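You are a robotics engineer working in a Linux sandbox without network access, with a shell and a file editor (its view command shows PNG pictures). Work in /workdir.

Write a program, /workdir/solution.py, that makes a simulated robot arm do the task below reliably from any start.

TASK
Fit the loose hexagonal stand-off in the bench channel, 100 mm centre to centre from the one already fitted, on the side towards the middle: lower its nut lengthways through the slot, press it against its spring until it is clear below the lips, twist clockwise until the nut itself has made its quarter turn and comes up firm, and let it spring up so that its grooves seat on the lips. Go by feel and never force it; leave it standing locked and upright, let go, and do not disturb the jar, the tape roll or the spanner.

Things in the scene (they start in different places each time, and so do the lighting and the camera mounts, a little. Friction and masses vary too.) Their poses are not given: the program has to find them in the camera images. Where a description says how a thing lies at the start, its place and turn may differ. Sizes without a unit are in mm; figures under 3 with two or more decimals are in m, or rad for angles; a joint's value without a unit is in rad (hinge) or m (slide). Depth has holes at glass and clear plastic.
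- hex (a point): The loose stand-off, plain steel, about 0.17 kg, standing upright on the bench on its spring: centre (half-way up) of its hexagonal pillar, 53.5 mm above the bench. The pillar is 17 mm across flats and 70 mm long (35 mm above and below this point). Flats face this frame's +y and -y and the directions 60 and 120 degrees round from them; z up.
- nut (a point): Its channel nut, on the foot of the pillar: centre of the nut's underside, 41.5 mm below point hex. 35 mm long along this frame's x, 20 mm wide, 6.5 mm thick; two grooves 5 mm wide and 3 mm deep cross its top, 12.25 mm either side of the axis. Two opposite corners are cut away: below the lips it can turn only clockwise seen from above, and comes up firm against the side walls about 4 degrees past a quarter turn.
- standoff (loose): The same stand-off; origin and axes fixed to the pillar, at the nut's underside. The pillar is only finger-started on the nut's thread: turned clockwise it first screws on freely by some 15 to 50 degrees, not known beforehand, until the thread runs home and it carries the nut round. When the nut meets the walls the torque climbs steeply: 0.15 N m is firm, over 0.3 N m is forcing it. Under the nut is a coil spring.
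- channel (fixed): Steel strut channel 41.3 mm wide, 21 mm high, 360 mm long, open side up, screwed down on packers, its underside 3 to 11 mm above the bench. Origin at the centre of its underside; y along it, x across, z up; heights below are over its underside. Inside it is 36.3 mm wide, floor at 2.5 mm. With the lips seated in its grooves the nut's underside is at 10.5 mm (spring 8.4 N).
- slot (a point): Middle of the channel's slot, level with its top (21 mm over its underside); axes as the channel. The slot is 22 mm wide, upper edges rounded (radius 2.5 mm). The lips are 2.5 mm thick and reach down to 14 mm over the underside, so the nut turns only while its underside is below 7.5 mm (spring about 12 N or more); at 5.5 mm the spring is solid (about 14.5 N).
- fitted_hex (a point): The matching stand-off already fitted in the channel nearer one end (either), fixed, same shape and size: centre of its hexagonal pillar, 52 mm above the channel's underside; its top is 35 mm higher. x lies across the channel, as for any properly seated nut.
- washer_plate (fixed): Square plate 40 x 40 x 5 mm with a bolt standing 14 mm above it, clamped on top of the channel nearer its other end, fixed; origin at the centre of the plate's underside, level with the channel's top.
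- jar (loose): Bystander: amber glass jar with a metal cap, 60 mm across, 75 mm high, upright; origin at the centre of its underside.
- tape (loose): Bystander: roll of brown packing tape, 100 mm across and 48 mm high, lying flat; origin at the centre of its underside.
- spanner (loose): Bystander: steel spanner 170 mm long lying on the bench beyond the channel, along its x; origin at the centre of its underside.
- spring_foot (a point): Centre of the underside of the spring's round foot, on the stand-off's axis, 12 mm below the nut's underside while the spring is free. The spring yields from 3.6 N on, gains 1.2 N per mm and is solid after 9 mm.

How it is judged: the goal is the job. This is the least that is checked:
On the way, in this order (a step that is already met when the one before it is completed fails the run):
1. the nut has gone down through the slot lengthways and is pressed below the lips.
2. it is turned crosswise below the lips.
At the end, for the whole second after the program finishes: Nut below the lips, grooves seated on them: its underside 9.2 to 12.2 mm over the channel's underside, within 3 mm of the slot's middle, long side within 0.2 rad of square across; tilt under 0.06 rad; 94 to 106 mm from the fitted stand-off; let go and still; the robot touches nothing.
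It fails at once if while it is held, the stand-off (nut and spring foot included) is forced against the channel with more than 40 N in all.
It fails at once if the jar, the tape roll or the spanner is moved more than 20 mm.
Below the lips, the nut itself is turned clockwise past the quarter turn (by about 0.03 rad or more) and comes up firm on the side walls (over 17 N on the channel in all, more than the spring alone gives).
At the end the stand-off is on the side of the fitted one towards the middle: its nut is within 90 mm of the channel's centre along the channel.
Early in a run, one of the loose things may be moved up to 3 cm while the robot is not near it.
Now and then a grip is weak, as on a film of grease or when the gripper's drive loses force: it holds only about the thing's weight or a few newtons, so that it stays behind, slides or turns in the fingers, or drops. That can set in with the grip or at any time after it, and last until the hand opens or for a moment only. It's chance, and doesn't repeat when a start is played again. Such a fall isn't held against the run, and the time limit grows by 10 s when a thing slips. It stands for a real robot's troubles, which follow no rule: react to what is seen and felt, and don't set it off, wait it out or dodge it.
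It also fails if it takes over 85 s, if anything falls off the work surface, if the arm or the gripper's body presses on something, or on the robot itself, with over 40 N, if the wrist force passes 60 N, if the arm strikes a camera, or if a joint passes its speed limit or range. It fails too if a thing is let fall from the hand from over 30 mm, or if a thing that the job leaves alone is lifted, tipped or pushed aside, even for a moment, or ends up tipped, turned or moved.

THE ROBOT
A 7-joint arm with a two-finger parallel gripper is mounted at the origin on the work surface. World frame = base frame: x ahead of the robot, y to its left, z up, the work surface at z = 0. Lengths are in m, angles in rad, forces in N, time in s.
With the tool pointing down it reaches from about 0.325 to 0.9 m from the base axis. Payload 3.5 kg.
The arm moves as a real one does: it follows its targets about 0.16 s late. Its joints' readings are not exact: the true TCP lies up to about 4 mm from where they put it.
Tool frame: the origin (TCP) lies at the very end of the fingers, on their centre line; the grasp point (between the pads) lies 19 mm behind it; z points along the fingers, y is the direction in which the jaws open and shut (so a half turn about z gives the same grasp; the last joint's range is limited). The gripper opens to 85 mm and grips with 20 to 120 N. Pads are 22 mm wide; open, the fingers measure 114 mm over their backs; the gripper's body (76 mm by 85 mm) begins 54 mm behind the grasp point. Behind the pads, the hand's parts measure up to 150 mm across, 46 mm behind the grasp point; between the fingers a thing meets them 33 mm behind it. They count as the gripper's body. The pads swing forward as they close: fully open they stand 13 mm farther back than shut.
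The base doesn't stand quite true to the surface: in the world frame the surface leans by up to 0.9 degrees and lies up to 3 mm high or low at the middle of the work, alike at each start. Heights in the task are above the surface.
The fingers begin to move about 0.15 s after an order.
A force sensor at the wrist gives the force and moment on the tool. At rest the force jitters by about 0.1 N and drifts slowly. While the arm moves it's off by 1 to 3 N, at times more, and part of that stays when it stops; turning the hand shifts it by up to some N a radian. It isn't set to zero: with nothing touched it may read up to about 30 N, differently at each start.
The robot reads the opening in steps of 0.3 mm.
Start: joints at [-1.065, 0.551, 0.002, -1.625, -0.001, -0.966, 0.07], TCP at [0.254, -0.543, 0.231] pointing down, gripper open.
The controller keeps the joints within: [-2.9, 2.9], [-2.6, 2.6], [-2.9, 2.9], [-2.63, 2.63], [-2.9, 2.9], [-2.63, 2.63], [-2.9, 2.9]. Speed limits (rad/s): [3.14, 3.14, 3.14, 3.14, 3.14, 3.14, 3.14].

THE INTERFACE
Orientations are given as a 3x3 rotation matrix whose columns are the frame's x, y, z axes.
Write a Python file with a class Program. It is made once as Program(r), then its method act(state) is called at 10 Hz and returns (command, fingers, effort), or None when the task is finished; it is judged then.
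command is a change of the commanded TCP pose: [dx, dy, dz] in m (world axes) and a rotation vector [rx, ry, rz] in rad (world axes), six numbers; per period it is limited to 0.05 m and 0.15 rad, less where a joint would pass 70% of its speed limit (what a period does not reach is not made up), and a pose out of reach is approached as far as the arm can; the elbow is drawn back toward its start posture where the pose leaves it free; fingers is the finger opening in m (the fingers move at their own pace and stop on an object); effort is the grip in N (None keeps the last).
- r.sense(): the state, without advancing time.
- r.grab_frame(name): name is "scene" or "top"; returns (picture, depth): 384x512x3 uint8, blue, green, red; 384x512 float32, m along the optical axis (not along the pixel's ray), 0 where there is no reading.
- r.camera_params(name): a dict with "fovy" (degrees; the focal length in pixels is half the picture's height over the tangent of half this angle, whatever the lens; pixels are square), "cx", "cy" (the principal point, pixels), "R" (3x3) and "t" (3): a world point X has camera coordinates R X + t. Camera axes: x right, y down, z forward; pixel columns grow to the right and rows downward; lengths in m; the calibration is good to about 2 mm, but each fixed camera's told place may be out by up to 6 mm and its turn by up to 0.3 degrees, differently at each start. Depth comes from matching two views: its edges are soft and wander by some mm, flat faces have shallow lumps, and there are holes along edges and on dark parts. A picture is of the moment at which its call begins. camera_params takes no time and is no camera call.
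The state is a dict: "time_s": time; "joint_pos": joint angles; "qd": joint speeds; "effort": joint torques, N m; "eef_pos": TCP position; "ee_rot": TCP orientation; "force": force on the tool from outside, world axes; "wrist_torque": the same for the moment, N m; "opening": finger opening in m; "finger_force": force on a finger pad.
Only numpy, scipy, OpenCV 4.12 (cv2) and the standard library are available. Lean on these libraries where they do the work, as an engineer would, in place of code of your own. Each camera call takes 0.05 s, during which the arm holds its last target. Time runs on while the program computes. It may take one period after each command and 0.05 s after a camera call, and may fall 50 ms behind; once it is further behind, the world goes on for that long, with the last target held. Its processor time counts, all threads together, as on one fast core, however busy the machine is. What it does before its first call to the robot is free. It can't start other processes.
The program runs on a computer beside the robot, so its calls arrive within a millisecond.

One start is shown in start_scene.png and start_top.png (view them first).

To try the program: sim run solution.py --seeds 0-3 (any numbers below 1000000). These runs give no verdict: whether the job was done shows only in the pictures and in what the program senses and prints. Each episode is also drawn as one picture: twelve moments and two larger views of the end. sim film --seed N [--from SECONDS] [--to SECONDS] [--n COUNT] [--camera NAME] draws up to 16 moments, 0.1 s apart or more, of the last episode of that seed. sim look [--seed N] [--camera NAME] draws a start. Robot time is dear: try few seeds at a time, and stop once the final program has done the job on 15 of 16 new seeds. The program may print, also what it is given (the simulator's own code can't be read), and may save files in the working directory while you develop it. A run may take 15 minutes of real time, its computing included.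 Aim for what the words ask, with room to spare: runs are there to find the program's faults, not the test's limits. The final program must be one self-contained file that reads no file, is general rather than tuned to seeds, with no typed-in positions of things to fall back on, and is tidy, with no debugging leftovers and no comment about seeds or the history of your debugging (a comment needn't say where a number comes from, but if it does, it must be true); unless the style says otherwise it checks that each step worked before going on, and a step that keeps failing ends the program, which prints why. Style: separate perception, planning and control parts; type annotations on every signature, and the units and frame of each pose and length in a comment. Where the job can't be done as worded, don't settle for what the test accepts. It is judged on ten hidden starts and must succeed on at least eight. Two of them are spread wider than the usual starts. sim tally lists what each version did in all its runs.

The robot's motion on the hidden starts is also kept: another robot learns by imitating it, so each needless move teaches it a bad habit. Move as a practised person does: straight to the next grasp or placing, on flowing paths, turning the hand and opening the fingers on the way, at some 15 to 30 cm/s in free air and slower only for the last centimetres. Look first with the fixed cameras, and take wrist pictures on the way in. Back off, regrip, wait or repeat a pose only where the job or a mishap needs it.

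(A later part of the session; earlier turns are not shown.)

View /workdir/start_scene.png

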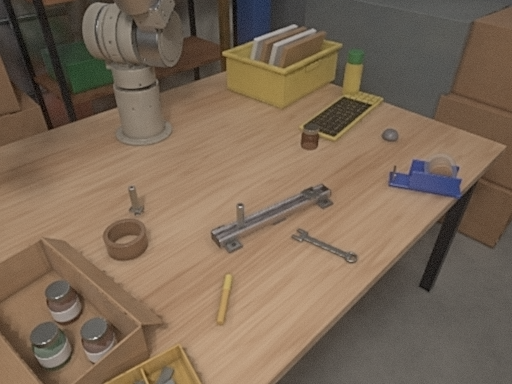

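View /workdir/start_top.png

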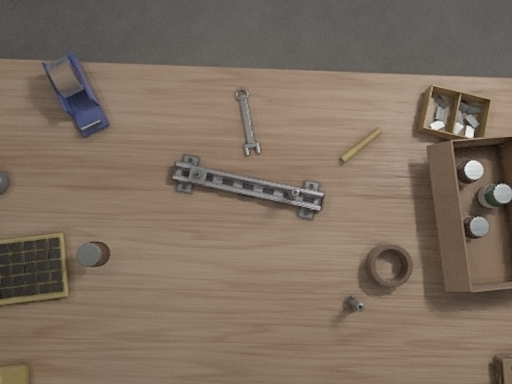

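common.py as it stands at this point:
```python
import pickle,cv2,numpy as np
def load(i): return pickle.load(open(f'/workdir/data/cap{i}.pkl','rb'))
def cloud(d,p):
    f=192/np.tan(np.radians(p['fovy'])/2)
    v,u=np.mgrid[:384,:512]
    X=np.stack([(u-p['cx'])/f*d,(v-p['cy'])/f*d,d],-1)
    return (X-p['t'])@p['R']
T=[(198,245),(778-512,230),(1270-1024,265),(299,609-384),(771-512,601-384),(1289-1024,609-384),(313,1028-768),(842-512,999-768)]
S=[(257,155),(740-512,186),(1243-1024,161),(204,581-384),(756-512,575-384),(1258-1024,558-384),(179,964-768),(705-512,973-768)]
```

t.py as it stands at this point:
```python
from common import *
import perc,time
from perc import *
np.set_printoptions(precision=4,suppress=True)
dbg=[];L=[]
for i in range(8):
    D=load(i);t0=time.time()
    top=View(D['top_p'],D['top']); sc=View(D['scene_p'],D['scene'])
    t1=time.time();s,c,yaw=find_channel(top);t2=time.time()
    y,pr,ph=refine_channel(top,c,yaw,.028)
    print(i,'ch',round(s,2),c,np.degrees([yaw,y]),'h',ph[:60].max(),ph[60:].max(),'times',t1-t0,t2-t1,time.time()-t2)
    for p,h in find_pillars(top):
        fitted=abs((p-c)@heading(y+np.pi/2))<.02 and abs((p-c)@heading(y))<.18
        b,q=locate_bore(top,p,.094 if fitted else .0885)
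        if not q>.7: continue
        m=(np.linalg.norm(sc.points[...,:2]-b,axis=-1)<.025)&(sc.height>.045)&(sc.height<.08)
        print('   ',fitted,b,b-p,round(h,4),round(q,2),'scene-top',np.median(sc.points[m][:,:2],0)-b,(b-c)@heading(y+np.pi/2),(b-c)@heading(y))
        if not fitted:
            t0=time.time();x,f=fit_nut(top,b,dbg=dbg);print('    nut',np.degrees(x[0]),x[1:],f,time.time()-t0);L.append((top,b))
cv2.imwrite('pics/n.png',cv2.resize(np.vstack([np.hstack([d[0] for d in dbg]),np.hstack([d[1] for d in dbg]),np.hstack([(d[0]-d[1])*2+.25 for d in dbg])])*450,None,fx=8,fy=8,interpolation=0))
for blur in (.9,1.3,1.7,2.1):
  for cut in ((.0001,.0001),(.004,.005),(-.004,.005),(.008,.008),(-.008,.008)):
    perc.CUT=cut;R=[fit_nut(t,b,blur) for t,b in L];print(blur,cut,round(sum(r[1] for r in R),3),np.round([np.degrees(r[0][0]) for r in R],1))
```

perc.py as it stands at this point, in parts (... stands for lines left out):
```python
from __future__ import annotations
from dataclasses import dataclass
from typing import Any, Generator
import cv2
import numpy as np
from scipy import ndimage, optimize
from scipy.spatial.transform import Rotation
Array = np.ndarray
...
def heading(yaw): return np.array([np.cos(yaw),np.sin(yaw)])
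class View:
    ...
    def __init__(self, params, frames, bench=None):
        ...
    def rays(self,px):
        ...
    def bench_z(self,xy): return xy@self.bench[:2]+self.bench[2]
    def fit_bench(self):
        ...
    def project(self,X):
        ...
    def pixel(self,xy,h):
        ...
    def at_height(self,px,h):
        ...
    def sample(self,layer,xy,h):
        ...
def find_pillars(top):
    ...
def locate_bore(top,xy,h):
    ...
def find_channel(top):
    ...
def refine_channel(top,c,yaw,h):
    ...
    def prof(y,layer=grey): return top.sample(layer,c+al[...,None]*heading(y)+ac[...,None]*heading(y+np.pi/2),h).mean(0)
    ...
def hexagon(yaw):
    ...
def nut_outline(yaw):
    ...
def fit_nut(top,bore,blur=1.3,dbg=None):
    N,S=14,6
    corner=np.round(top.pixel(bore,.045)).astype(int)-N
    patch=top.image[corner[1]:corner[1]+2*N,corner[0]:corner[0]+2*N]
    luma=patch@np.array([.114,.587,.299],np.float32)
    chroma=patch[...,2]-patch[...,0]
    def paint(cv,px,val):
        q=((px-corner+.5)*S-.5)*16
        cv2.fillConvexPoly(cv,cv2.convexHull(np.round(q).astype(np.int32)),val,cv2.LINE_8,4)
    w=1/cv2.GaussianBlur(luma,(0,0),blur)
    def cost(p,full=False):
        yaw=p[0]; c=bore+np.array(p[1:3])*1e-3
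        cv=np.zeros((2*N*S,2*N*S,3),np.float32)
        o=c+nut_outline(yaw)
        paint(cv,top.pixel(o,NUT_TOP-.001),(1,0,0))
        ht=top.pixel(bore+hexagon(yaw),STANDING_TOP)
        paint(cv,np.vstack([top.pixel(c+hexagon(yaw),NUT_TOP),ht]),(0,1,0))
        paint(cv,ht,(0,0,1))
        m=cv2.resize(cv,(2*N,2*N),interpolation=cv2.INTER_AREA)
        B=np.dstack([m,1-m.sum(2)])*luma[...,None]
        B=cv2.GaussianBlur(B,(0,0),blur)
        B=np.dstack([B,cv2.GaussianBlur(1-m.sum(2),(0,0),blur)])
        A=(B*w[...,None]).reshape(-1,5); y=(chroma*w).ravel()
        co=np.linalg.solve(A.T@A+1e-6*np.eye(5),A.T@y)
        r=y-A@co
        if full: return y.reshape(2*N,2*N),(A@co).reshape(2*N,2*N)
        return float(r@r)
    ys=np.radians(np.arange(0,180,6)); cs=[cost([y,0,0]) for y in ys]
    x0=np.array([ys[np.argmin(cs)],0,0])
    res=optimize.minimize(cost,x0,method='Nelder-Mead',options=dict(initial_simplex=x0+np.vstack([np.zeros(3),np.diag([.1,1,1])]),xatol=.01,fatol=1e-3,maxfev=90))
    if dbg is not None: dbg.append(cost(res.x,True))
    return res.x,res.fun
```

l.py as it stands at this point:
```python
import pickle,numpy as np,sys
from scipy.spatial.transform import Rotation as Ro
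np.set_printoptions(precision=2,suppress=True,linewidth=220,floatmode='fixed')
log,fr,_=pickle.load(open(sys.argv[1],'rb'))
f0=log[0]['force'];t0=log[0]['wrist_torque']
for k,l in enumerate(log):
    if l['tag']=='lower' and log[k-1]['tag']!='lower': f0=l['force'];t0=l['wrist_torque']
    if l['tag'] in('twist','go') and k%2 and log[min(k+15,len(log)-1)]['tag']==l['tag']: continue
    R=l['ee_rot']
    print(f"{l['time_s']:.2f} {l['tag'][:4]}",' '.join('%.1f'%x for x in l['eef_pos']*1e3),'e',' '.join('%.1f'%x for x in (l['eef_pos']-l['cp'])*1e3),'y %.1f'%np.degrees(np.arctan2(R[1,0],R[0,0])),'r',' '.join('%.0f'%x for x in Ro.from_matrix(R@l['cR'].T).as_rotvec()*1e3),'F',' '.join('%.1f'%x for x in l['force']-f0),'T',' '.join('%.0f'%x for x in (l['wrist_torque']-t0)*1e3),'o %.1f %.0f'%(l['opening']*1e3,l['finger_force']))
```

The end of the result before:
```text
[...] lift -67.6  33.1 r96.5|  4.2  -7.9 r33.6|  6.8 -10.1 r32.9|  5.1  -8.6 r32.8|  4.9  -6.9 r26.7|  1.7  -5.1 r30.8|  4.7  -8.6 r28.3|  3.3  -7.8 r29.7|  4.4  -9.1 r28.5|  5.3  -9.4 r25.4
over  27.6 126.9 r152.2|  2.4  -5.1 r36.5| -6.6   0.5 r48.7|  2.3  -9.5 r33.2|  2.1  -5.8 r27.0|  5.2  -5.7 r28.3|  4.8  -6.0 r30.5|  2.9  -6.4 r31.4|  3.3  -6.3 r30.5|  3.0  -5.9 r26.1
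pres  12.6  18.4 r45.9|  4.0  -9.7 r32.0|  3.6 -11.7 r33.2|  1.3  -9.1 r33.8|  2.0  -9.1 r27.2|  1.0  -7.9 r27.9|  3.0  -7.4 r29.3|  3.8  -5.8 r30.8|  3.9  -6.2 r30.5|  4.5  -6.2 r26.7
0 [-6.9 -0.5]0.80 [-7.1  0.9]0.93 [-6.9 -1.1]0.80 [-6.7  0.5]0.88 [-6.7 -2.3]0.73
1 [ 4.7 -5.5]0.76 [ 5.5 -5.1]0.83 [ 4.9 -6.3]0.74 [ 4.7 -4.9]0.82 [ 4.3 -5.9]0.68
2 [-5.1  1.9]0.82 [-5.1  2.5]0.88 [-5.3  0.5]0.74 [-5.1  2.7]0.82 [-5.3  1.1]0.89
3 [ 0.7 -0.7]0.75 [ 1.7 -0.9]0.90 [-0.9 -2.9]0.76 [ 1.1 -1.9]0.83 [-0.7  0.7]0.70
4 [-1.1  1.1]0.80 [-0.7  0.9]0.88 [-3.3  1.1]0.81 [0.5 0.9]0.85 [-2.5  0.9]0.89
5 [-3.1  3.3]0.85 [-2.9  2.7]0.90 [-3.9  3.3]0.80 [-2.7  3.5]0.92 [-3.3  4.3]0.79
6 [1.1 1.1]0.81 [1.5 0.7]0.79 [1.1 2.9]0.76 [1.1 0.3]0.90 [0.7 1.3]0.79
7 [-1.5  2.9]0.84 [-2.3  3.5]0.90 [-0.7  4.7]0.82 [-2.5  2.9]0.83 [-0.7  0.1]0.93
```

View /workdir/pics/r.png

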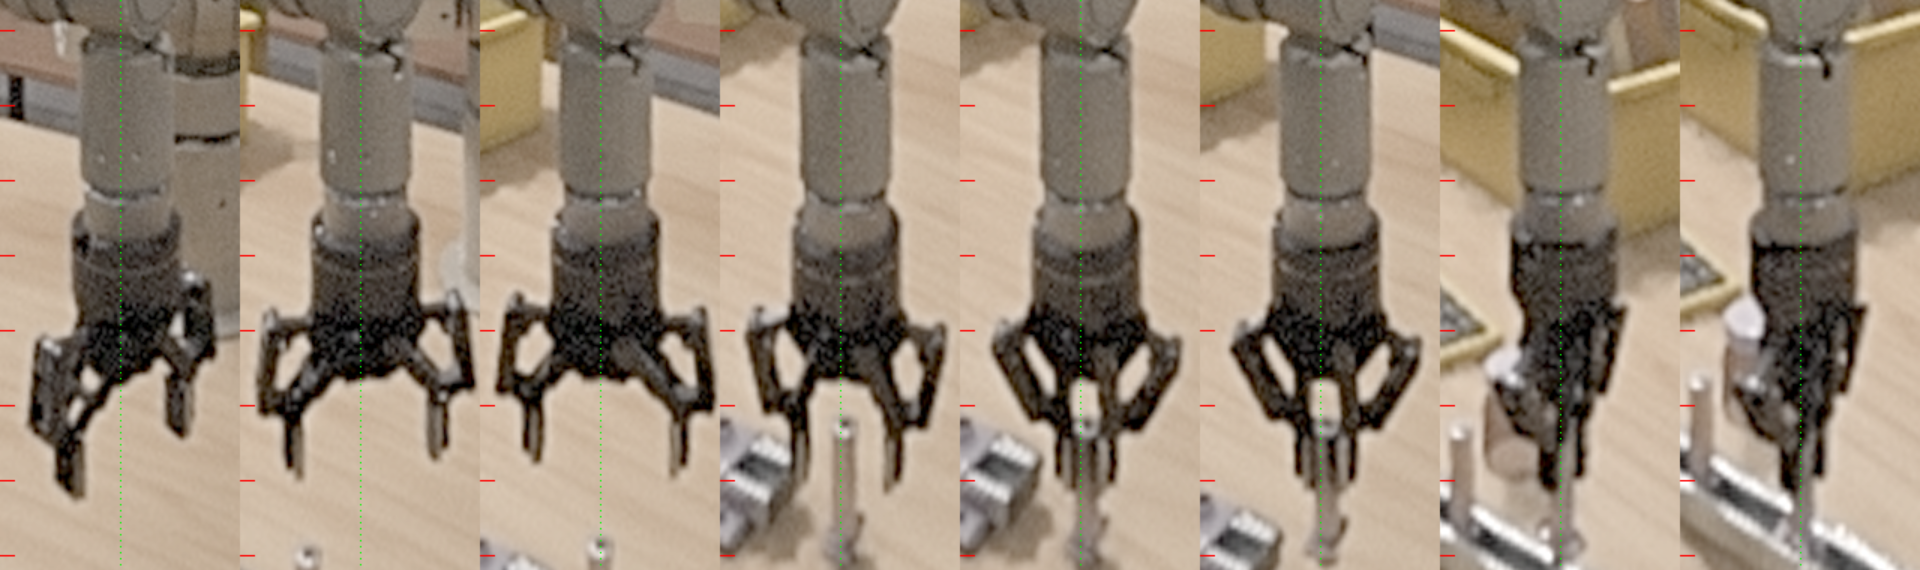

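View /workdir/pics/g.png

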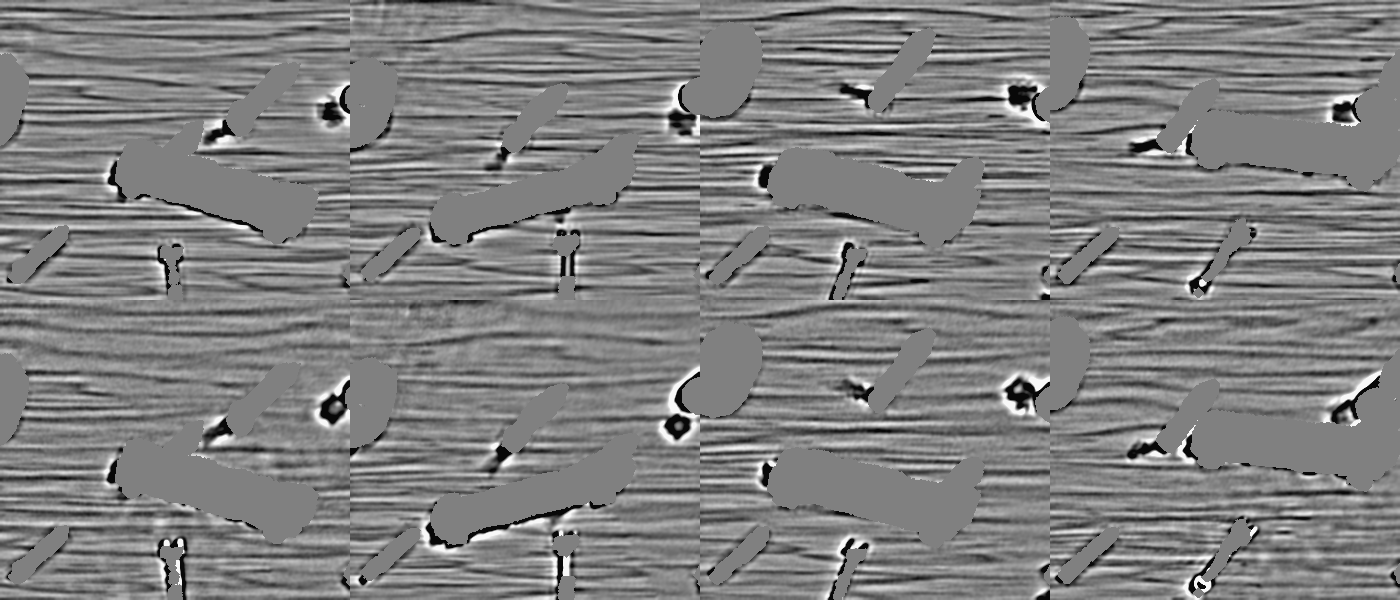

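```bash
cd /workdir; cat > solution.py <<'E'
"""Fit a spring-nut stand-off into a strut channel, 100 mm from the one already fitted.

Units are m, rad, N, N m and s throughout; a yaw is anticlockwise seen from above.
Frames:
  world   the robot's base frame, as its joint readings give it;
  map     the world as the top camera's calibration gives it (some mm off the world);
  scene   the world as the scene camera's calibration gives it (likewise);
  tool    origin at the TCP, z along the fingers, y across the jaws.
A "height" is measured up from the bench, whatever the frame.
"""
from __future__ import annotations

from dataclasses import dataclass
from typing import Any, Generator, Optional, Sequence

import cv2
import numpy as np
from scipy import ndimage, optimize
from scipy.spatial.transform import Rotation

cv2.setNumThreads(1)

Array = np.ndarray
Frame = tuple[Array, Array]  # colour picture, depth (m)
Action = tuple[Array, float, float]  # pose change (world), finger opening (m), grip (N)
Steps = Generator[Action, None, Any]

# The stand-off (m, N).
PILLAR_FLATS = 0.017
NUT_LENGTH, NUT_WIDTH = 0.035, 0.020
NUT_CUT = (0.004, 0.005)  # cut corners, along and across the nut, as they look from above
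NUT_THICKNESS = 0.0065
SPRING_LENGTH = 0.012
NUT_TOP = SPRING_LENGTH + NUT_THICKNESS  # above the free spring's foot
PILLAR_TOP = 0.0885  # above the free spring's foot
SPRING_PRELOAD, SPRING_RATE, SPRING_TRAVEL = 3.6, 1200.0, 0.009  # N, N/m, m
WEIGHT = 1.7

# The channel (m; levels are over its underside).
CHANNEL_WIDTH = 0.0413
CHANNEL_TOP, CHANNEL_FLOOR, FITTED_TOP = 0.021, 0.0025, 0.087
PACKERS = (0.003, 0.011)  # range of its underside's height
SPACING = 0.100

# The robot (m, rad, s).
PERIOD = 0.1
REACH = (0.25, 0.92)  # from the base axis
WRIST_RANGE = 2.75  # of the last joint, with a margin
WRIST_CYLINDERS = ((0.130, 0.168, 0.0355), (0.205, 0.275, 0.030))  # from, to behind the TCP; radius
SENSOR_TO_TCP = 0.19


class Failure(Exception):
    """A step cannot be done; the message says why."""


def heading(yaw: float | Array) -> Array:
    """Horizontal unit vector(s) at the given yaw."""
    return np.stack([np.cos(yaw), np.sin(yaw)], axis=-1)


def axes(yaw: float) -> Array:
    """Rows: the horizontal unit vectors along the yaw and to its left."""
    return heading(np.array([yaw, yaw + np.pi / 2]))


def grid(first: Array, second: Array) -> Array:
    """All pairs of the two coordinates, shape (len(first), len(second), 2)."""
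    return np.stack(np.meshgrid(first, second, indexing="ij"), axis=-1)


def wrap(angle: float, period: float = 2 * np.pi) -> float:
    """The angle's equivalent nearest to zero."""
    return (angle + period / 2) % period - period / 2


# --------------------------------------------------------------------------- perception


class Camera:
    """A fixed pinhole camera. Points are in its own idea of the world (map or scene), m."""

    def __init__(self, params: dict, frame: Frame) -> None:
        rows, columns = frame[1].shape
        self.rotation, self.translation = np.asarray(params["R"]), np.asarray(params["t"])
        self.origin = -self.rotation.T @ self.translation
        self.focal = rows / 2 / np.tan(np.radians(params["fovy"]) / 2)  # pixels
        self.centre = np.array([params["cx"], params["cy"]])  # pixels
        self.rays = self.ray(grid(np.arange(rows), np.arange(columns))[..., ::-1]).astype(np.float32)
        self.bench = self._fit_bench(frame[1])  # z = bench . (x, y, 1)

    def ray(self, pixel: Array) -> Array:
        """Direction through a pixel, scaled to unit depth."""
        return (pixel - self.centre) / self.focal @ self.rotation[:2] + self.rotation[2]

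    def _fit_bench(self, depth: Array) -> Array:
        points = (self.origin + self.rays[::4, ::4] * depth[::4, ::4, None]).reshape(-1, 3)
        x, y, z = points.T
        points = points[(abs(z) < 0.025) & (abs(y) < x) & (x > REACH[0]) & (np.hypot(x, y) < REACH[1])]
        design = np.c_[points[:, :2], np.ones(len(points))]
        inliers = np.ones(len(points), bool)
        for _ in range(6):
            plane = np.linalg.lstsq(design[inliers], points[inliers, 2], rcond=None)[0]
            error = points[:, 2] - design @ plane
            inliers = abs(error) < 2.5 * error[inliers].std()
        return plane

    def bench_z(self, xy: Array) -> Array:
        return xy @ self.bench[:2] + self.bench[2]

    def project(self, points: Array) -> Array:
        local = points @ self.rotation.T + self.translation
        return local[..., :2] / local[..., 2:] * self.focal + self.centre

    def pixel(self, xy: Array, height: float) -> Array:
        """Pixel of the point at this height over the bench position xy."""
        return self.project(np.concatenate([xy, (self.bench_z(xy) + height)[..., None]], axis=-1))

    def sample(self, layer: Array, xy: Array, height: float) -> Array:
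        """An image layer, rectified onto a grid of positions at one height."""
        return cv2.remap(layer.astype(np.float32), self.pixel(xy, height).astype(np.float32), None, cv2.INTER_CUBIC)


class View:
    """The mean of some frames of one camera, with a point and a height for each pixel."""

    def __init__(self, camera: Camera, frames: Sequence[Frame]) -> None:
        self.camera = camera
        self.image = sum(picture.astype(np.float32) for picture, _ in frames) / len(frames)
        self.grey = cv2.cvtColor(self.image, cv2.COLOR_BGR2GRAY)
        readings = sum((depth > 0).astype(np.float32) for _, depth in frames)
        depth = sum(depth for _, depth in frames) / np.maximum(readings, 1)
        self.valid = readings > 0
        self.points = camera.origin.astype(np.float32) + camera.rays * depth[..., None]
        normal = np.append(-camera.bench[:2], 1).astype(np.float32)
        self.height = np.where(self.valid, self.points @ normal - np.float32(camera.bench[2]), 0)

    def raised(self, above: float) -> Array:
        """Rows of x, y, height of all that stands higher than `above`."""
        mask = self.height > above
        return np.c_[self.points[mask][:, :2], self.height[mask]]


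@dataclass
class Channel:
    fitted: Array  # axis of the fitted stand-off, xy, map
    yaw: float  # along the channel, from the fitted stand-off towards the middle
    underside: float  # height

    @property
    def site(self) -> Array:
        """Where the loose stand-off belongs, xy, map."""
        return self.fitted + SPACING * heading(self.yaw)


@dataclass
class Standoff:
    xy: Array  # its axis, map
    yaw: float  # of the nut's length, to within a half turn


def find_pillars(top: View) -> list[Array]:
    """Positions (xy, map) of the slim, tall things with a bore in their top."""
    labels, _ = ndimage.label(cv2.morphologyEx((top.height > 0.055).astype(np.uint8), cv2.MORPH_CLOSE, np.ones((3, 3))))
    pillars = []
    for label, box in enumerate(ndimage.find_objects(labels), 1):
        blob = (labels[box] == label) & (top.height[box] > 0.055)
        if not 10 < blob.sum() < 250:
            continue
        heights, xy = top.height[box][blob], top.points[box][blob][:, :2]
        peak = np.percentile(heights, 90)
        centre = xy[heights > peak - 0.012].mean(axis=0)
        if 0.07 < peak < 0.11 and np.ptp(xy, axis=0).max() < 0.042 and REACH[0] < np.hypot(*centre) < REACH[1]:
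            if locate_bore(top, centre, peak)[1] > 0.68:
                pillars.append(centre)
    return pillars


def locate_bore(top: View, near: Array, height: float) -> tuple[Array, float]:
    """Centre (xy, map) of the dark bore in a pillar's top, and how well it matches (0 to 1)."""
    step, half = 0.0004, 19
    positions = near + grid(*[np.arange(-42, 43) * step] * 2)
    patch = np.log(top.camera.sample(top.grey, positions, height).clip(0) + 20)
    radius = np.linalg.norm(grid(*[np.arange(-half, half + 1) * step] * 2), axis=-1).astype(np.float32)
    template, face = np.clip((radius - 0.002) / 0.004, 0, 1), (radius < 0.0075).astype(np.float32)
    score = np.nan_to_num(cv2.matchTemplate(patch, template, cv2.TM_CCOEFF_NORMED, mask=face), posinf=0)
    row, column = np.unravel_index(score.argmax(), score.shape)
    return positions[row + half, column + half], float(score[row, column])


def find_channel(top: View) -> Channel:
    """The channel is the long raised strip that runs on both sides of one of the pillars."""
    camera, rail_height = top.camera, np.mean(PACKERS) + CHANNEL_TOP
    raised = ((top.height > 0.012) & (top.height < 0.05)).astype(np.float32)
    rails = grid(np.r_[-0.05:-0.02:0.005, 0.025:0.23:0.005], np.array([-0.016, 0.016, -0.045, 0.045]))
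    yaws = np.radians(np.arange(0, 360, 2))
    turned = np.array([rails @ axes(yaw) for yaw in yaws])
    best = (0.0, np.zeros(2), 0.0)
    for pillar in find_pillars(top):
        hits = camera.sample(raised, pillar + turned.reshape(len(yaws), -1, 2), rail_height)
        score = hits.reshape(len(yaws), -1, 4).mean(axis=1) @ [0.5, 0.5, -0.5, -0.5]
        if score.max() > best[0]:
            best = (score.max(), pillar, yaws[score.argmax()])
    score, pillar, yaw = best
    if score < 0.5:
        raise Failure("no channel with a fitted stand-off is in view")

    # Averaged along the true direction, the picture of the rails is at its sharpest.
    strip = grid(np.arange(-0.05, 0.26, 0.003), np.arange(-0.03, 0.0301, 0.001))

    def profile(layer: Array, along: float) -> Array:
        return camera.sample(layer, pillar + strip @ axes(along), rail_height)

    brightness = np.log(top.grey + 20)
    for span in (0.09, 0.012):
        yaws = yaw + np.linspace(-span, span, 17)
        yaw = yaws[np.argmax([np.sum(np.diff(profile(brightness, y).mean(axis=0)) ** 2) for y in yaws])]
    section = np.median(profile(top.height, yaw), axis=0)
    rail_top = np.mean([side.max() for side in np.array_split(section, 2)])
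    underside = float(np.clip(rail_top + 0.002 - CHANNEL_TOP, *PACKERS))  # soft depth lowers thin rails
    return Channel(locate_bore(top, pillar, underside + FITTED_TOP)[0], float(yaw), underside)


def fit_nut_yaw(top: View, bore: Array) -> float:
    """Yaw of the nut under the pillar at `bore` (xy, map).

    Steel is grey and the bench is not, in shadow or in light, so the stand-off's outline is
    drawn for a trial pose and compared with the picture's red-minus-blue, which is blurred.
    """
    half, fine, blur = 14, 6, 2.0  # pixels, subsamples per pixel, pixels
    camera, size = top.camera, (2 * half, 2 * half)
    corner = np.round(camera.pixel(bore, PILLAR_TOP / 2)) - half
    patch = cv2.getRectSubPix(top.image, size, tuple(corner + half - 0.5))
    grey = cv2.cvtColor(patch, cv2.COLOR_BGR2GRAY)
    weight = 1 / cv2.GaussianBlur(grey + 1, (0, 0), blur)
    observed = ((patch[..., 2] - patch[..., 0]) * weight).ravel()
    a, b = NUT_LENGTH / 2, NUT_WIDTH / 2
    nut = np.array([[a, b], [NUT_CUT[0] - a, b], [-a, b - NUT_CUT[1]]])
    nut = np.vstack([nut, -nut])
    hexagon = heading(np.arange(6) * np.pi / 3) * PILLAR_FLATS / np.sqrt(3)

    def misfit(pose: Array) -> float:
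        """`pose` is the yaw and the nut's xy offset from the bore in cm."""
        turn, foot = axes(pose[0]), bore + pose[1:] * 0.01
        face = camera.pixel(bore + hexagon @ turn, PILLAR_TOP)
        sides = np.vstack([camera.pixel(foot + hexagon @ turn, NUT_TOP), face])
        canvas = np.zeros((2 * half * fine, 2 * half * fine, 3), np.uint8)
        for outline, colour in zip((camera.pixel(foot + nut @ turn, NUT_TOP), sides, face), 255 * np.eye(3)):
            vertices = np.round(((outline - corner + 0.5) * fine - 0.5) * 16).astype(np.int32)
            cv2.fillConvexPoly(canvas, cv2.convexHull(vertices), tuple(colour), cv2.LINE_8, 4)
        parts = cv2.resize(canvas, size, interpolation=cv2.INTER_AREA).astype(np.float32) / 255
        bench = 1 - parts.sum(axis=2)
        layers = cv2.GaussianBlur(np.dstack([parts * grey[..., None], bench * grey, bench]), (0, 0), blur)
        design = (layers * weight[..., None]).reshape(-1, 5)
        return float(np.sum((design @ np.linalg.lstsq(design, observed, rcond=None)[0] - observed) ** 2))

    start = min((np.array([yaw, 0, 0]) for yaw in np.radians(np.arange(0, 180, 12))), key=misfit)
    simplex = start + np.vstack([np.zeros(3), 0.1 * np.eye(3)])
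    return float(optimize.minimize(misfit, start, method="Nelder-Mead",
                                   options={"initial_simplex": simplex, "maxfev": 60}).x[0])


def find_standoff(top: View, channel: Channel) -> Optional[Standoff]:
    """The loose stand-off, if it stands upright in plain view."""
    for pillar in find_pillars(top):
        if np.linalg.norm(pillar - channel.fitted) < 0.015:
            continue
        around = top.camera.sample(top.height, pillar + grid(*[np.linspace(-0.03, 0.03, 13)] * 2), NUT_TOP)
        if around.max() < 0.15 and np.median(around) < 0.03:
            bore = locate_bore(top, pillar, PILLAR_TOP)[0]
            return Standoff(bore, fit_nut_yaw(top, bore))
    return None


def register(top: View, scene: View, centre: Array) -> Array:
    """The 2x3 rigid motion that takes map xy to scene xy, from the bench's grain around `centre`."""
    step, half, search = 0.0025, 110, 10
    positions = centre + grid(*[np.arange(-half, half + 1) * step] * 2)[..., ::-1]
    textures = []
    for view in (top, scene):
        covered = cv2.dilate((abs(cv2.blur(view.height, (3, 3))) > 0.007).astype(np.uint8), np.ones((5, 5)))
        bare = (view.camera.sample(covered, positions, 0.0) < 0.2).astype(np.float32)
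        brightness = np.log(view.camera.sample(view.grey, positions, 0.0).clip(0) + 10) * bare
        sharp, soft = (cv2.GaussianBlur(brightness, (0, 0), sigma) / (cv2.GaussianBlur(bare, (0, 0), sigma) + 1e-4)
                       for sigma in (1, 4))
        textures.append(np.clip(sharp - soft, -0.05, 0.05) * bare)
    score = cv2.matchTemplate(textures[1], textures[0][search:-search, search:-search], cv2.TM_CCOEFF_NORMED)
    warp = np.c_[np.eye(2), np.array(cv2.minMaxLoc(score)[3]) - search].astype(np.float32)
    try:
        warp = cv2.findTransformECC(*textures, warp, cv2.MOTION_EUCLIDEAN, (cv2.TERM_CRITERIA_COUNT, 12, 0), None, 1)[1]
    except cv2.error as error:
        raise Failure("the two cameras' pictures of the bench do not match") from error
    first = positions[0, 0]
    return np.c_[warp[:, :2], first - warp[:, :2] @ first + warp[:, 2] * step]


def measure_hand(scene: View, tcp: Array, rotation: Array) -> Optional[Array]:
    """Scene minus world position (xy) of the hand, whose reported pose is given in the world.

    The wrist's round parts give it: sideways by their outline, in range by their depth.
    """
    camera, axis = scene.camera, rotation[:, 2]
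    side = np.cross(tcp - camera.origin, axis)
    side /= np.linalg.norm(side)
    front = np.cross(side, axis)  # level, towards the camera
    step, search = 0.0005, 44
    edges = np.zeros(2 * search + 1)
    for start, end, radius in WRIST_CYLINDERS:
        rim = round(radius / step)
        strip = grid(np.arange(start, end, 0.003), np.arange(-rim - search, rim + search + 1) * step)
        pixels = camera.project(tcp + strip @ np.array([-axis, side])).astype(np.float32)
        colours = np.log(cv2.remap(scene.image, pixels, None, cv2.INTER_CUBIC).clip(0) + 30)
        slope = np.linalg.norm(ndimage.gaussian_filter1d(colours, 3, axis=1, order=1), axis=2).mean(axis=0)
        edges += np.sqrt(slope[:len(edges)] * slope[-len(edges):])
    sideways = (edges.argmax() - search) * step
    behind, across, forward = ((scene.points[scene.height > 0.1] - tcp) @ np.array([-axis, side, front]).T).T
    across = across - sideways
    ranges = []
    for start, end, radius in WRIST_CYLINDERS:
        on = (behind > start) & (behind < end) & (abs(across) < 0.6 * radius) & (abs(forward - radius) < 0.03)
        if on.sum() > 40:
            ranges.append(np.median(forward[on] - np.sqrt(radius ** 2 - across[on] ** 2)))
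    if not ranges or edges.argmax() in (0, len(edges) - 1):
        return None
    return (sideways * side + np.mean(ranges) * front)[:2]


#REST
E
cat > t.py <<'E'
from common import *
import time,solution as s
from solution import *
np.set_printoptions(precision=1,suppress=True,linewidth=200)
for i in range(8):
    D=load(i);T=[time.time()]
    tc=Camera(D['top_p'],D['top'][0]);sc=Camera(D['scene_p'],D['scene'][0]);T.append(time.time())
    for k in(0,2):
        top=View(tc,D['top'][k:k+2]);scn=View(sc,D['scene'][k:k+2]);T.append(time.time())
        ch=find_channel(top);T.append(time.time())
        so=find_standoff(top,ch);T.append(time.time())
        c=(so.xy+ch.site)/2;M=register(top,scn,c);T.append(time.time())
        print(i,ch.fitted*1e3,'%.2f %.1f'%(np.degrees(ch.yaw),ch.underside*1e3),so.xy*1e3,'%.1f'%np.degrees(so.yaw),(M@np.r_[so.xy,1]-so.xy)*1e3,(M@np.r_[ch.site,1]-ch.site)*1e3,'%.1f'%(M[1,0]*1e3),np.diff(T[:6])*1e3)
log,fr,P=pickle.load(open('data/e1_5.pkl','rb'))
sc=Camera(P['scene'],fr[0][3])
for tag,c,st,f in fr:
    if c=='scene':
        t=time.time();m=measure_hand(View(sc,[f]),st['eef_pos'],st['ee_rot']);print(tag,None if m is None else m*1e3,round(time.time()-t,3))
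E
python3 t.py
```

```text
0 [607.9 -42.2] 73.18 3.0 [498.6 121.7] 31.6 [-6.9  0.4] [-6.9  0.4] 0.2 [244.6  23.8 141.8 133.7 287.4]
0 [607.8 -42.1] 73.18 3.0 [498.8 121.5] 30.4 [-6.9  0.3] [-6.9  0.3] 0.3 [244.6  23.8 141.8 133.7 287.4]
1 [623.  102.6] 285.68 3.6 [527.3 -19.5] 80.5 [ 4.6 -7.4] [ 4.5 -7.1] 2.7 [241.9 117.9 116.4 123.  190.4]
1 [623.1 102.3] 285.61 4.2 [527.5 -19.3] 80.0 [ 4.6 -7. ] [ 4.5 -6.7] 2.5 [241.9 117.9 116.4 123.  190.4]
2 [678.9  90. ] 255.91 8.6 [450.7   7.7] 166.3 [-5.3  1.6] [-5.3  1.8] 0.9 [396.8  19.1 118.2 108.4 163.4]
2 [678.7  90. ] 256.00 8.5 [450.8   7.4] 166.2 [-5.3  2.4] [-5.3  2.7] 1.4 [396.8  19.1 118.2 108.4 163.4]
3 [568.2 223.3] 262.39 6.1 [ 529.1 -107.1] 157.8 [ 1.3 -1.7] [-0.6 -1.5] 8.1 [384.4  20.2 113.6 117.6 179.6]
3 [568.2 222.9] 262.37 6.5 [ 529.1 -107.1] 158.3 [ 1.2 -2.3] [-0.6 -2.1] 8.0 [384.4  20.2 113.6 117.6 179.6]
4 [ 620.9 -168. ] 75.29 10.1 [563.8  -3. ] 111.2 [-1.4  1. ] [-0.9  1.7] 7.8 [127.8  17.1 118.2 118.5 166.2]
4 [ 621. -168.] 75.29 10.2 [563.7  -2.9] 111.2 [-1.4  0.7] [-0.9  1.4] 8.2 [127.8  17.1 118.2 118.5 166.2]
5 [685.2 177.5] 272.56 8.9 [525.2 -10.1] 69.1 [-3.1  4.5] [-3.4  5.2] 4.3 [104.1  15.4 133.4 134.8 154.8]
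5 [685.3 177.8] 272.56 8.9 [525.2 -10.2] 70.0 [-3.1  5.1] [-3.5  5.8] 4.5 [104.1  15.4 133.4 134.8 154.8]
6 [585.5 185.5] 265.83 5.4 [ 465.9 -151.2] 121.1 [1.5 2.9] [1.  3.1] 1.9 [ 27.4  15.2 108.6 110.6 158.3]
6 [585.6 185.3] 265.83 5.0 [ 466.2 -151. ] 122.0 [1.4 3.2] [0.9 3.4] 2.1 [ 27.4  15.2 108.6 110.6 158.3]
7 [629.5 -57.7] 80.64 8.4 [ 530.9 -164.3] 108.4 [-2.   5.9] [-1.1  5.5] -4.2 [ 76.   11.9  97.1  98.3 151.8]
7 [629.6 -57.9] 80.62 8.9 [ 531.  -164.6] 108.0 [-2.   6.2] [-1.2  5.7] -4.1 [ 76.   11.9  97.1  98.3 151.8]
bg None 0.019
bg None 0.012
go None 0.013
go None 0.012
go None 0.012
go [ 5.1 14.7] 0.013
go [ 3.4 -7.1] 0.017
go [ 2.8 -6.9] 0.018
go [ 4.1 -7.1] 0.017
go [ 3.4 -6.7] 0.017
above [ 3.8 -6.7] 0.017
around [ 3.9 -7.5] 0.018
close [ 3.8 -7.4] 0.018
lift [ 4.  -7.6] 0.017
over [ 4.  -7.6] 0.017
pressed [ 3.6 -7.3] 0.016
```

```bash
cd /workdir; sed -i '/^#REST/,$d' solution.py; cp solution.py p1.py; cat > p2.py <<'E'
def locate_standing(scene: View, near: Array) -> Optional[Array]:
    """Axis (xy, scene) of a pillar that stands on the bench within some cm of `near` (xy, scene)."""
    points = scene.raised(0.04)
    points = points[(points[:, 2] < 0.08) & (np.linalg.norm(points[:, :2] - near, axis=1) < 0.02), :2]
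    if len(points) < 15:
        return None
    away = near - scene.camera.origin[:2]
    return np.median(points, axis=0) + 0.005 * away / np.linalg.norm(away)  # the near face is seen


# ----------------------------------------------------------------------------- planning

GRIP_HEIGHT = PILLAR_TOP - 0.034  # of the TCP over the spring's foot
FINGERS_OPEN = 0.050
GRIP_FORCE = 80.0
FULL_TWIST = np.radians(155)  # most free thread, the nut's own turn, and a margin
GRASP_LEAD = np.radians(4)  # closing then turns the pillar anticlockwise, which takes the nut along
ENTRY_LEAD = np.radians(-1)  # the lips then turn the nut anticlockwise, which the thread allows
TOP_SPEED, TOP_TURN_RATE = 0.30, 1.4  # m/s, rad/s
# The hand's underside as steps: half-width along the jaws, and level over the TCP (m).
HAND_PROFILE = ((0.045, 0.0), (0.068, 0.025), (0.082, 0.050))


@dataclass
class Grasp:
    yaw: float  # of the tool's x axis when taking the stand-off, world, unwrapped
    entry_yaw: float  # the same when its nut lies along the slot


def travel_time(move: Array) -> float:
    """Duration of a stroke (dx, dy, dz, dyaw) that peaks at the top speed."""
    return max(0.6, 1.5 * np.linalg.norm(move[:3]) / TOP_SPEED, 1.5 * abs(move[3]) / TOP_TURN_RATE)


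def fouling(obstacles: Array, xy: Array, yaw: float) -> float:
    """How far (m) obstacles (x, y, height; map) reach into the open hand that grasps at xy (map)."""
    along, across = abs((obstacles[:, :2] - xy) @ axes(yaw).T).T
    return max(np.max(obstacles[(along < 0.028) & (across < width), 2] + 0.005 - GRIP_HEIGHT - level, initial=0)
               for width, level in HAND_PROFILE)


def passing_height(obstacles: Array, start: Array, end: Array, loaded: bool) -> float:
    """TCP height at which the hand, at any yaw, passes obstacles (x, y, height) between two xy; all map."""
    line = end - start
    share = np.clip((obstacles[:, :2] - start) @ line / max(line @ line, 1e-9), 0, 1)
    distance = np.linalg.norm(obstacles[:, :2] - start - share[:, None] * line, axis=1)
    profile = HAND_PROFILE + (((0.035, -GRIP_HEIGHT),) if loaded else ())
    return max(np.max(obstacles[distance < width, 2] - level, initial=0) for width, level in profile) + 0.014


def plan_grasp(standoff: Standoff, channel: Channel, obstacles: Array, pose: Array, wrist: float) -> Grasp:
    """Choose the pair of flats that needs least turning and leaves the wrist room for the twist.

    `pose` is the hand's present x, y, z, yaw (world) and `wrist` the last joint's present angle.
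    """
    def wrist_at(xy: Array, yaw: float) -> float:
        return wrist + np.arctan2(xy[1], xy[0]) - np.arctan2(pose[1], pose[0]) - (yaw - pose[3])

    options = []
    half_turns = np.pi * np.arange(-3, 4)
    for flats in np.radians([0, 60, -60]):
        for yaw in standoff.yaw + flats + GRASP_LEAD + half_turns:
            if abs(wrist_at(standoff.xy, yaw)) > WRIST_RANGE:
                continue
            penalty = 0.4 * abs(flats) + 1000 * fouling(obstacles, standoff.xy, yaw)
            for entry_yaw in channel.yaw + flats + ENTRY_LEAD + half_turns:
                if -WRIST_RANGE < wrist_at(channel.site, entry_yaw) < WRIST_RANGE - FULL_TWIST:
                    cost = penalty + 0.6 * abs(yaw - pose[3]) + abs(entry_yaw - yaw)
                    options.append((cost, Grasp(yaw, entry_yaw)))
    return min(options, key=lambda option: option[0])[1]


# ------------------------------------------------------------------------------ control


class Arm:
    """Keeps the commanded pose (x, y, z, yaw; world) and moves it by overlapping smooth strokes."""

    def __init__(self, state: dict) -> None:
        self.state = state
        self.pose = np.append(state["eef_pos"], 0.0)
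        self.rotation = state["ee_rot"]
        self.lean = np.eye(3)  # turns the vertical into the bench's normal
        self.strokes: list[list[Array]] = []  # each holds its remaining steps
        self.opening, self.grip = state["opening"], GRIP_FORCE
        self.force_zero = np.zeros(3)  # N, world
        self.moment_zero = np.zeros(3)  # N m, world

    @property
    def actual(self) -> Array:
        """The measured x, y, z, yaw (world), with the yaw unwrapped like the commanded one."""
        x_axis = self.state["ee_rot"][:, 0]
        return np.append(self.state["eef_pos"], self.pose[3] + wrap(np.arctan2(x_axis[1], x_axis[0]) - self.pose[3]))

    @property
    def goal(self) -> Array:
        """The commanded pose once all strokes are through."""
        return self.pose + sum(sum(stroke) for stroke in self.strokes)

    @property
    def time_left(self) -> float:
        return PERIOD * max(map(len, self.strokes), default=0)

    @property
    def force(self) -> Array:
        return self.state["force"] - self.force_zero

    @property
    def moment(self) -> Array:
        return self.state["wrist_torque"] - self.moment_zero

    def tare(self, share: float = 1.0) -> None:
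        self.force_zero = self.force_zero + share * self.force
        self.moment_zero = self.moment_zero + share * self.moment

    def synchronise(self) -> None:
        """Take the measured pose for the commanded one; the arm must be at rest and unloaded."""
        self.pose, self.rotation = self.actual, self.state["ee_rot"]

    def add(self, move: Array, duration: float, delay: float = 0.0) -> None:
        """Add a stroke (dx, dy, dz, dyaw; world) that starts and ends at rest."""
        phase = np.linspace(0, 1, int(np.ceil(duration / PERIOD - 1e-6)) + 1)
        shares = np.r_[np.zeros(max(round(delay / PERIOD), 0)), np.diff(phase ** 2 * (3 - 2 * phase))]
        self.strokes.append(list(shares[:, None] * move))

    def step(self, xy: Array | Sequence[float] = (0.0, 0.0), z: float = 0.0, yaw: float = 0.0) -> Action:
        """One period's action: the strokes' next steps plus the given change (world)."""
        move = np.array([*xy, z, yaw]) + sum(stroke.pop(0) for stroke in self.strokes)
        self.strokes = [stroke for stroke in self.strokes if stroke]
        move[3] = np.clip(move[3], -0.148, 0.148)
        self.pose = self.pose + move
        rotation = self.lean @ Rotation.from_euler("xz", [np.pi, self.pose[3]]).as_matrix()
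        turn = Rotation.from_matrix(rotation @ self.rotation.T).as_rotvec()
        self.rotation = rotation
        return np.r_[move[:3], turn], self.opening, self.grip

    def idle(self) -> Action:
        return np.zeros(6), self.opening, self.grip

    def finish(self, extra: float = 0.0) -> Steps:
        """Run the strokes out, and stay for `extra` seconds more."""
        for _ in range(round((self.time_left + extra) / PERIOD)):
            yield self.step()


def vertical(dz: float) -> Array:
    """A stroke straight up (world, m)."""
    return np.array([0.0, 0.0, dz, 0.0])


class Job:
    def __init__(self, robot: Any, arm: Arm) -> None:
        self.robot, self.arm = robot, arm
        self.hand_offsets: list[Array] = []

    def survey(self) -> Steps:
        frames: dict[str, list[Frame]] = {"top": [], "scene": []}
        for _ in range(2):
            for name, taken in frames.items():
                yield self.arm.idle()
                taken.append(self.robot.grab_frame(name))
        self.cameras = {name: Camera(self.robot.camera_params(name), taken[0]) for name, taken in frames.items()}
        top, scene = (View(self.cameras[name], taken) for name, taken in frames.items())
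        yield self.arm.idle()
        self.channel = find_channel(top)
        self.standoff = find_standoff(top, self.channel)
        self.note_obstacles(top)
        yield self.arm.idle()
        self.map_to_scene = register(top, scene, (self.standoff.xy + self.channel.site) / 2)
        self.bench = (top.camera.bench + scene.camera.bench) / 2
        self.arm.lean = Rotation.from_rotvec([self.bench[1], -self.bench[0], 0]).as_matrix()
        yield self.arm.idle()
        self.arm.synchronise()

    def note_obstacles(self, top: View) -> None:
        points = top.raised(0.02)
        self.obstacles = points[(points[:, 2] < 0.17) & (np.linalg.norm(points[:, :2] - self.standoff.xy, axis=1) > 0.026)]

    def look(self, name: str) -> View:
        return View(self.cameras[name], [self.robot.grab_frame(name)])

    def watch_hand(self) -> View:
        state = self.robot.sense()
        scene = self.look("scene")
        offset = measure_hand(scene, state["eef_pos"], state["ee_rot"])
        if offset is not None:
            self.hand_offsets.append(offset)
        return scene

    def in_scene(self, xy: Array) -> Array:
        return self.map_to_scene @ np.append(xy, 1)

    def in_world(self, xy: Array, height: float) -> Array:
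        offset = np.median(self.hand_offsets[-4:], axis=0) if self.hand_offsets else (self.in_scene(xy) - xy) / 2
        return np.append(self.in_scene(xy) - offset, self.bench @ np.append(xy, 1) + height)

    def world_yaw(self, yaw: float) -> float:
        return yaw + self.map_to_scene[1, 0] / 2

    def approach(self) -> Steps:
        arm = self.arm
        self.grasp = plan_grasp(self.standoff, self.channel, self.obstacles, arm.pose, arm.state["joint_pos"][-1])
        target = lambda: np.append(self.in_world(self.standoff.xy, GRIP_HEIGHT), self.grasp.yaw)
        drop = PILLAR_TOP + 0.035 - GRIP_HEIGHT
        move = target() + vertical(drop) - arm.pose
        duration = travel_time(move)
        arm.add(move, duration)
        arm.add(vertical(-drop), 0.9, duration - 0.3)
        arm.opening = FINGERS_OPEN
        checks = [0.30, 0.21]
        while arm.strokes:
            distance = np.linalg.norm(arm.actual[:2] - arm.goal[:2])
            if checks and distance < checks[0]:
                checks.pop(0)
                seen = find_standoff(self.look("top"), self.channel)
                print('recheck', arm.state['time_s'], distance, seen, self.standoff)
                if seen is not None:
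                    self.grasp.yaw += wrap(seen.yaw - self.standoff.yaw, np.pi)
                    self.standoff = seen
            elif 0.55 < arm.time_left < 1.05:
                scene = self.watch_hand()
                print('standing', (locate_standing(scene, self.in_scene(self.standoff.xy)) - self.in_scene(self.standoff.xy))*1e3)
            error = target() - arm.goal
            if abs(error).max() > 1e-4:
                arm.add(error, max(0.3, arm.time_left - 0.5))
            yield arm.step()

    def take(self) -> Steps:
        arm = self.arm
        arm.opening = 0.0
        for _ in range(12):
            yield arm.step()
            if arm.state["finger_force"] > 10:
                break
        yield arm.step()
        arm.synchronise()
        self.hang = arm.pose[2] - self.bench @ np.append(self.standoff.xy, 1)

    def carry(self) -> Steps:
        arm, channel = self.arm, self.channel
        hover = self.hang + channel.underside + CHANNEL_TOP + 0.002
        height = max(passing_height(self.obstacles, self.standoff.xy, channel.site, True), hover + 0.012)
        target = lambda: np.append(self.in_world(channel.site, hover), self.world_yaw(self.grasp.entry_yaw))
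        lift = height - self.hang
        rise = max(0.6, travel_time(vertical(lift)))
        move = target() + vertical(height - hover) - arm.pose - vertical(lift)
        duration = travel_time(move)
        arm.add(vertical(lift), rise)
        arm.add(move, duration, rise - 0.2)
        arm.add(vertical(hover - height), 0.7, rise + duration - 0.5)
        while arm.strokes:
            if 0.25 < arm.time_left < 0.65:
                self.watch_hand()
            error = target() - arm.goal
            if abs(error).max() > 1e-4:
                arm.add(error, max(0.2, arm.time_left - 0.1))
            yield arm.step()

    def level(self) -> float:
        return self.arm.actual[2] - self.in_world(self.channel.site, self.hang + self.channel.underside - SPRING_LENGTH)[2]

    def give_way(self, deadband: float) -> Array:
        across = axes(self.channel.yaw)[1]
        push = self.arm.force[:2] @ across
        return across * np.clip((push - np.clip(push, -deadband, deadband)) * 4e-5, -4e-4, 4e-4)

    def press(self) -> Steps:
        arm = self.arm
        arm.tare()
        touch = arm.actual[2]
        while True:
            load, z, level = arm.force[2], arm.actual[2], self.level()
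            if level > 0.022 and np.linalg.norm(arm.force) < 2:
                arm.tare(0.4)
            touch = min(touch, z + max(load - SPRING_PRELOAD, 0) / SPRING_RATE)
            if load > SPRING_PRELOAD + SPRING_RATE * (touch - z) + 3 or level < -0.003:
                print('blocked', level, load, touch - z)
                yield arm.step(z=z - arm.pose[2])
                yield from arm.finish(0.5)
                raise Failure('blocked')
            if load > 13.0 and touch - z > 0.0078:
                print('pressed', level, load, touch - z)
                return
            speed = 0.018 if level > 0.029 else float(np.clip((13.8 - load) * 0.0016, 0.0015, 0.007))
            yield arm.step(self.give_way(0.6), -speed * PERIOD)

    def twist(self) -> Steps:
        arm = self.arm
        start = arm.pose[3]
        turns, moments = [], []
        rate = 0.0
        while start - arm.pose[3] < FULL_TWIST:
            turn = start - arm.actual[3]
            excess = 0.0
            if len(turns) > 12:
                excess = arm.moment[2] - np.polyval(np.polyfit(turns[-22:-4], moments[-22:-4], 1), turn)
            turns.append(turn); moments.append(arm.moment[2])
            if excess > 0.1 and turn > 1.7:
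                print('firm', np.degrees(turn), excess)
                break
            if np.linalg.norm(arm.force) > 26: raise Failure('force')
            rate = min(rate + 0.2, 0.7, 0.1 + 2 * max(np.radians(100) - (start - arm.pose[3]), 0))
            yield arm.step(self.give_way(2.0), yaw=-rate * PERIOD)
        yield from arm.finish(0.6)

    def seat(self) -> Steps:
        arm = self.arm
        arm.add(np.array([0, 0, 0, 0.04]), 0.3)
        z0, f0 = arm.actual[2], arm.force[2]
        for _ in range(40):
            if arm.force[2] < f0 - 10:
                break
            yield arm.step(self.give_way(2.0), 0.0003)
        print('rise', arm.actual[2] - z0)

    def leave(self) -> Steps:
        arm = self.arm
        arm.opening = FINGERS_OPEN
        yield from arm.finish(0.4)
        arm.add(vertical(0.07), 0.7)
        yield from arm.finish(0.3)

    def run(self) -> Steps:
        for stage in (self.survey, self.approach, self.take, self.carry, self.press, self.twist, self.seat, self.leave):
            self.tag = stage.__name__
            yield from stage()


class Program:
    def __init__(self, r: Any) -> None:
        self.arm = Arm(r.sense())
        self.job = Job(r, self.arm)
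        self.steps = self.job.run()

    def act(self, state: dict) -> Optional[Action]:
        self.arm.state = state
        try:
            return next(self.steps, None)
        except Failure as failure:
            print(f"Stopped: {failure}.")
            return None
E
cat > dbg_tail.py <<'E'


import pickle, traceback, os
_P = Program
class _R:
    def __init__(s, r): s.r=r; s.frames=[]; s.tag=lambda:''
    def sense(s): return s.r.sense()
    def camera_params(s,n): return s.r.camera_params(n)
    def grab_frame(s,n):
        st=s.r.sense(); f=s.r.grab_frame(n); s.frames.append((s.tag(),n,st,f)); return f
class Program(_P):
    def __init__(s, r):
        s.rr=_R(r); s.log=[]; _P.__init__(s,s.rr); s.rr.tag=s.tag
    def tag(s):
        g=s.steps; n=[]
        while g is not None and hasattr(g,'gi_code'): n.append(g.gi_code.co_name); g=g.gi_yieldfrom
        n=[x for x in n if x not in('finish','run')]
        if n and not s.steps.gi_running: s._t=n[-1]
        return getattr(s,'_t','')
    def act(s, st):
        cp=s.arm.pose.copy(); cR=s.arm.rotation.copy()
        try: a=_P.act(s,st)
        except Exception: traceback.print_exc(); print(traceback.format_exc()); a=None
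        s.log.append(dict(st,cp=cp,cR=cR,tag=s.tag(),f0=s.arm.force_zero.copy(),t0=s.arm.moment_zero.copy()))
        if a is None:
            j=s.job; name='%04d'%(abs(int(s.log[0]['force'].sum()*1e4))%10000)
            try:
                d=(s.arm.actual[:2]-j.in_world(j.channel.site,0)[:2])@axes(j.channel.yaw).T*1e3
                print('log',name,'end tcp - site (along, across) mm',d.round(1),'chan yaw %.1f'%np.degrees(j.channel.yaw),'q7 %.2f..%.2f'%(min(l['joint_pos'][6] for l in s.log),max(l['joint_pos'][6] for l in s.log)),'hand',(np.array(j.hand_offsets)*1e3).round(1).tolist())
            except Exception as e: print('log',name,e)
            s.rr.grab_frame('scene')
            pickle.dump((s.log,s.rr.frames,{c:s.rr.camera_params(c) for c in('top','scene')}),open(f'/workdir/data/r{name}.pkl','wb'))
        return a
E
cat > mk.sh <<'E'
cat p1.py p2.py > solution.py; cat solution.py dbg_tail.py > dbg.py
E
cat > l.py <<'E'
import pickle,numpy as np,sys
from scipy.spatial.transform import Rotation as Ro
log,fr,_=pickle.load(open(f'data/r{sys.argv[1]}.pkl','rb'))
tags=sys.argv[2].split(',') if len(sys.argv)>2 else None
n=int(sys.argv[3]) if len(sys.argv)>3 else 1
for k,l in enumerate(log):
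    if (tags and tags!=['all'] and l['tag'] not in tags) or k%n: continue
    R=l['ee_rot'];y=np.arctan2(R[1,0],R[0,0])
    print(f"{l['time_s']:.2f} {l['tag'][:5]}",' '.join('%.1f'%x for x in l['eef_pos']*1e3),'e',' '.join('%.1f'%x for x in (l['eef_pos']-l['cp'][:3])*1e3),'y %.1f %.0f'%(np.degrees(y),((y-l['cp'][3]+np.pi)%(2*np.pi)-np.pi)*1e3),'F',' '.join('%.1f'%x for x in l['force']-l['f0']),'T',' '.join('%.0f'%x for x in (l['wrist_torque']-l['t0'])*1e3),'o %.1f %.0f'%(l['opening']*1e3,l['finger_force']))
E
sh mk.sh; sim run dbg.py --seeds 5
```

```text
seed 5: ran (22.6 s)
  peaks (forces smoothed over 0.04 s; joint_speed as a share of its limit): {'wrist_N': 13.85, 'joint_speed': 0.25}
  printed:
    recheck 2.3 0.28733517630612504 Standoff(xy=array([ 0.52896626, -0.10740236]), yaw=2.7464707806884467) Standoff(xy=array([ 0.5289258 , -0.10727745]), yaw=2.7625271264954234)
    recheck 2.65 0.20232296467225647 Standoff(xy=array([ 0.52875711, -0.10719177]), yaw=2.7440972863339734) Standoff(xy=array([ 0.52896626, -0.10740236]), yaw=2.7464707806884467)
    standing [-0.61892508 -4.95516456]
    standing [ 0.19187691 -6.32991589]
    standing [-2.18599079 -5.29365934]
    standing [ 0.41932823 -7.01687432]
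    standing [-1.58398388 -5.764089  ]
    pressed 0.007475262591957049 13.199038395295789 0.007944242449540687
    firm 114.7113174354145 0.13266311478255782
    rise 0.00491374893399639
    log 1041 end tcp - site (along, across) mm [0.2 1.3] chan yaw 262.4 q7 -1.08..0.79 hand [[3.5, -7.0], [3.5, -6.6], [3.5, -6.7], [3.4, -6.9], [4.0, -7.4], [3.9, -7.5], [3.9, -7.6], [3.7, -7.4], [3.5, -7.3]]
seed 5 drawn, picture: /workdir/pics/film_10_5.png
1 run
```

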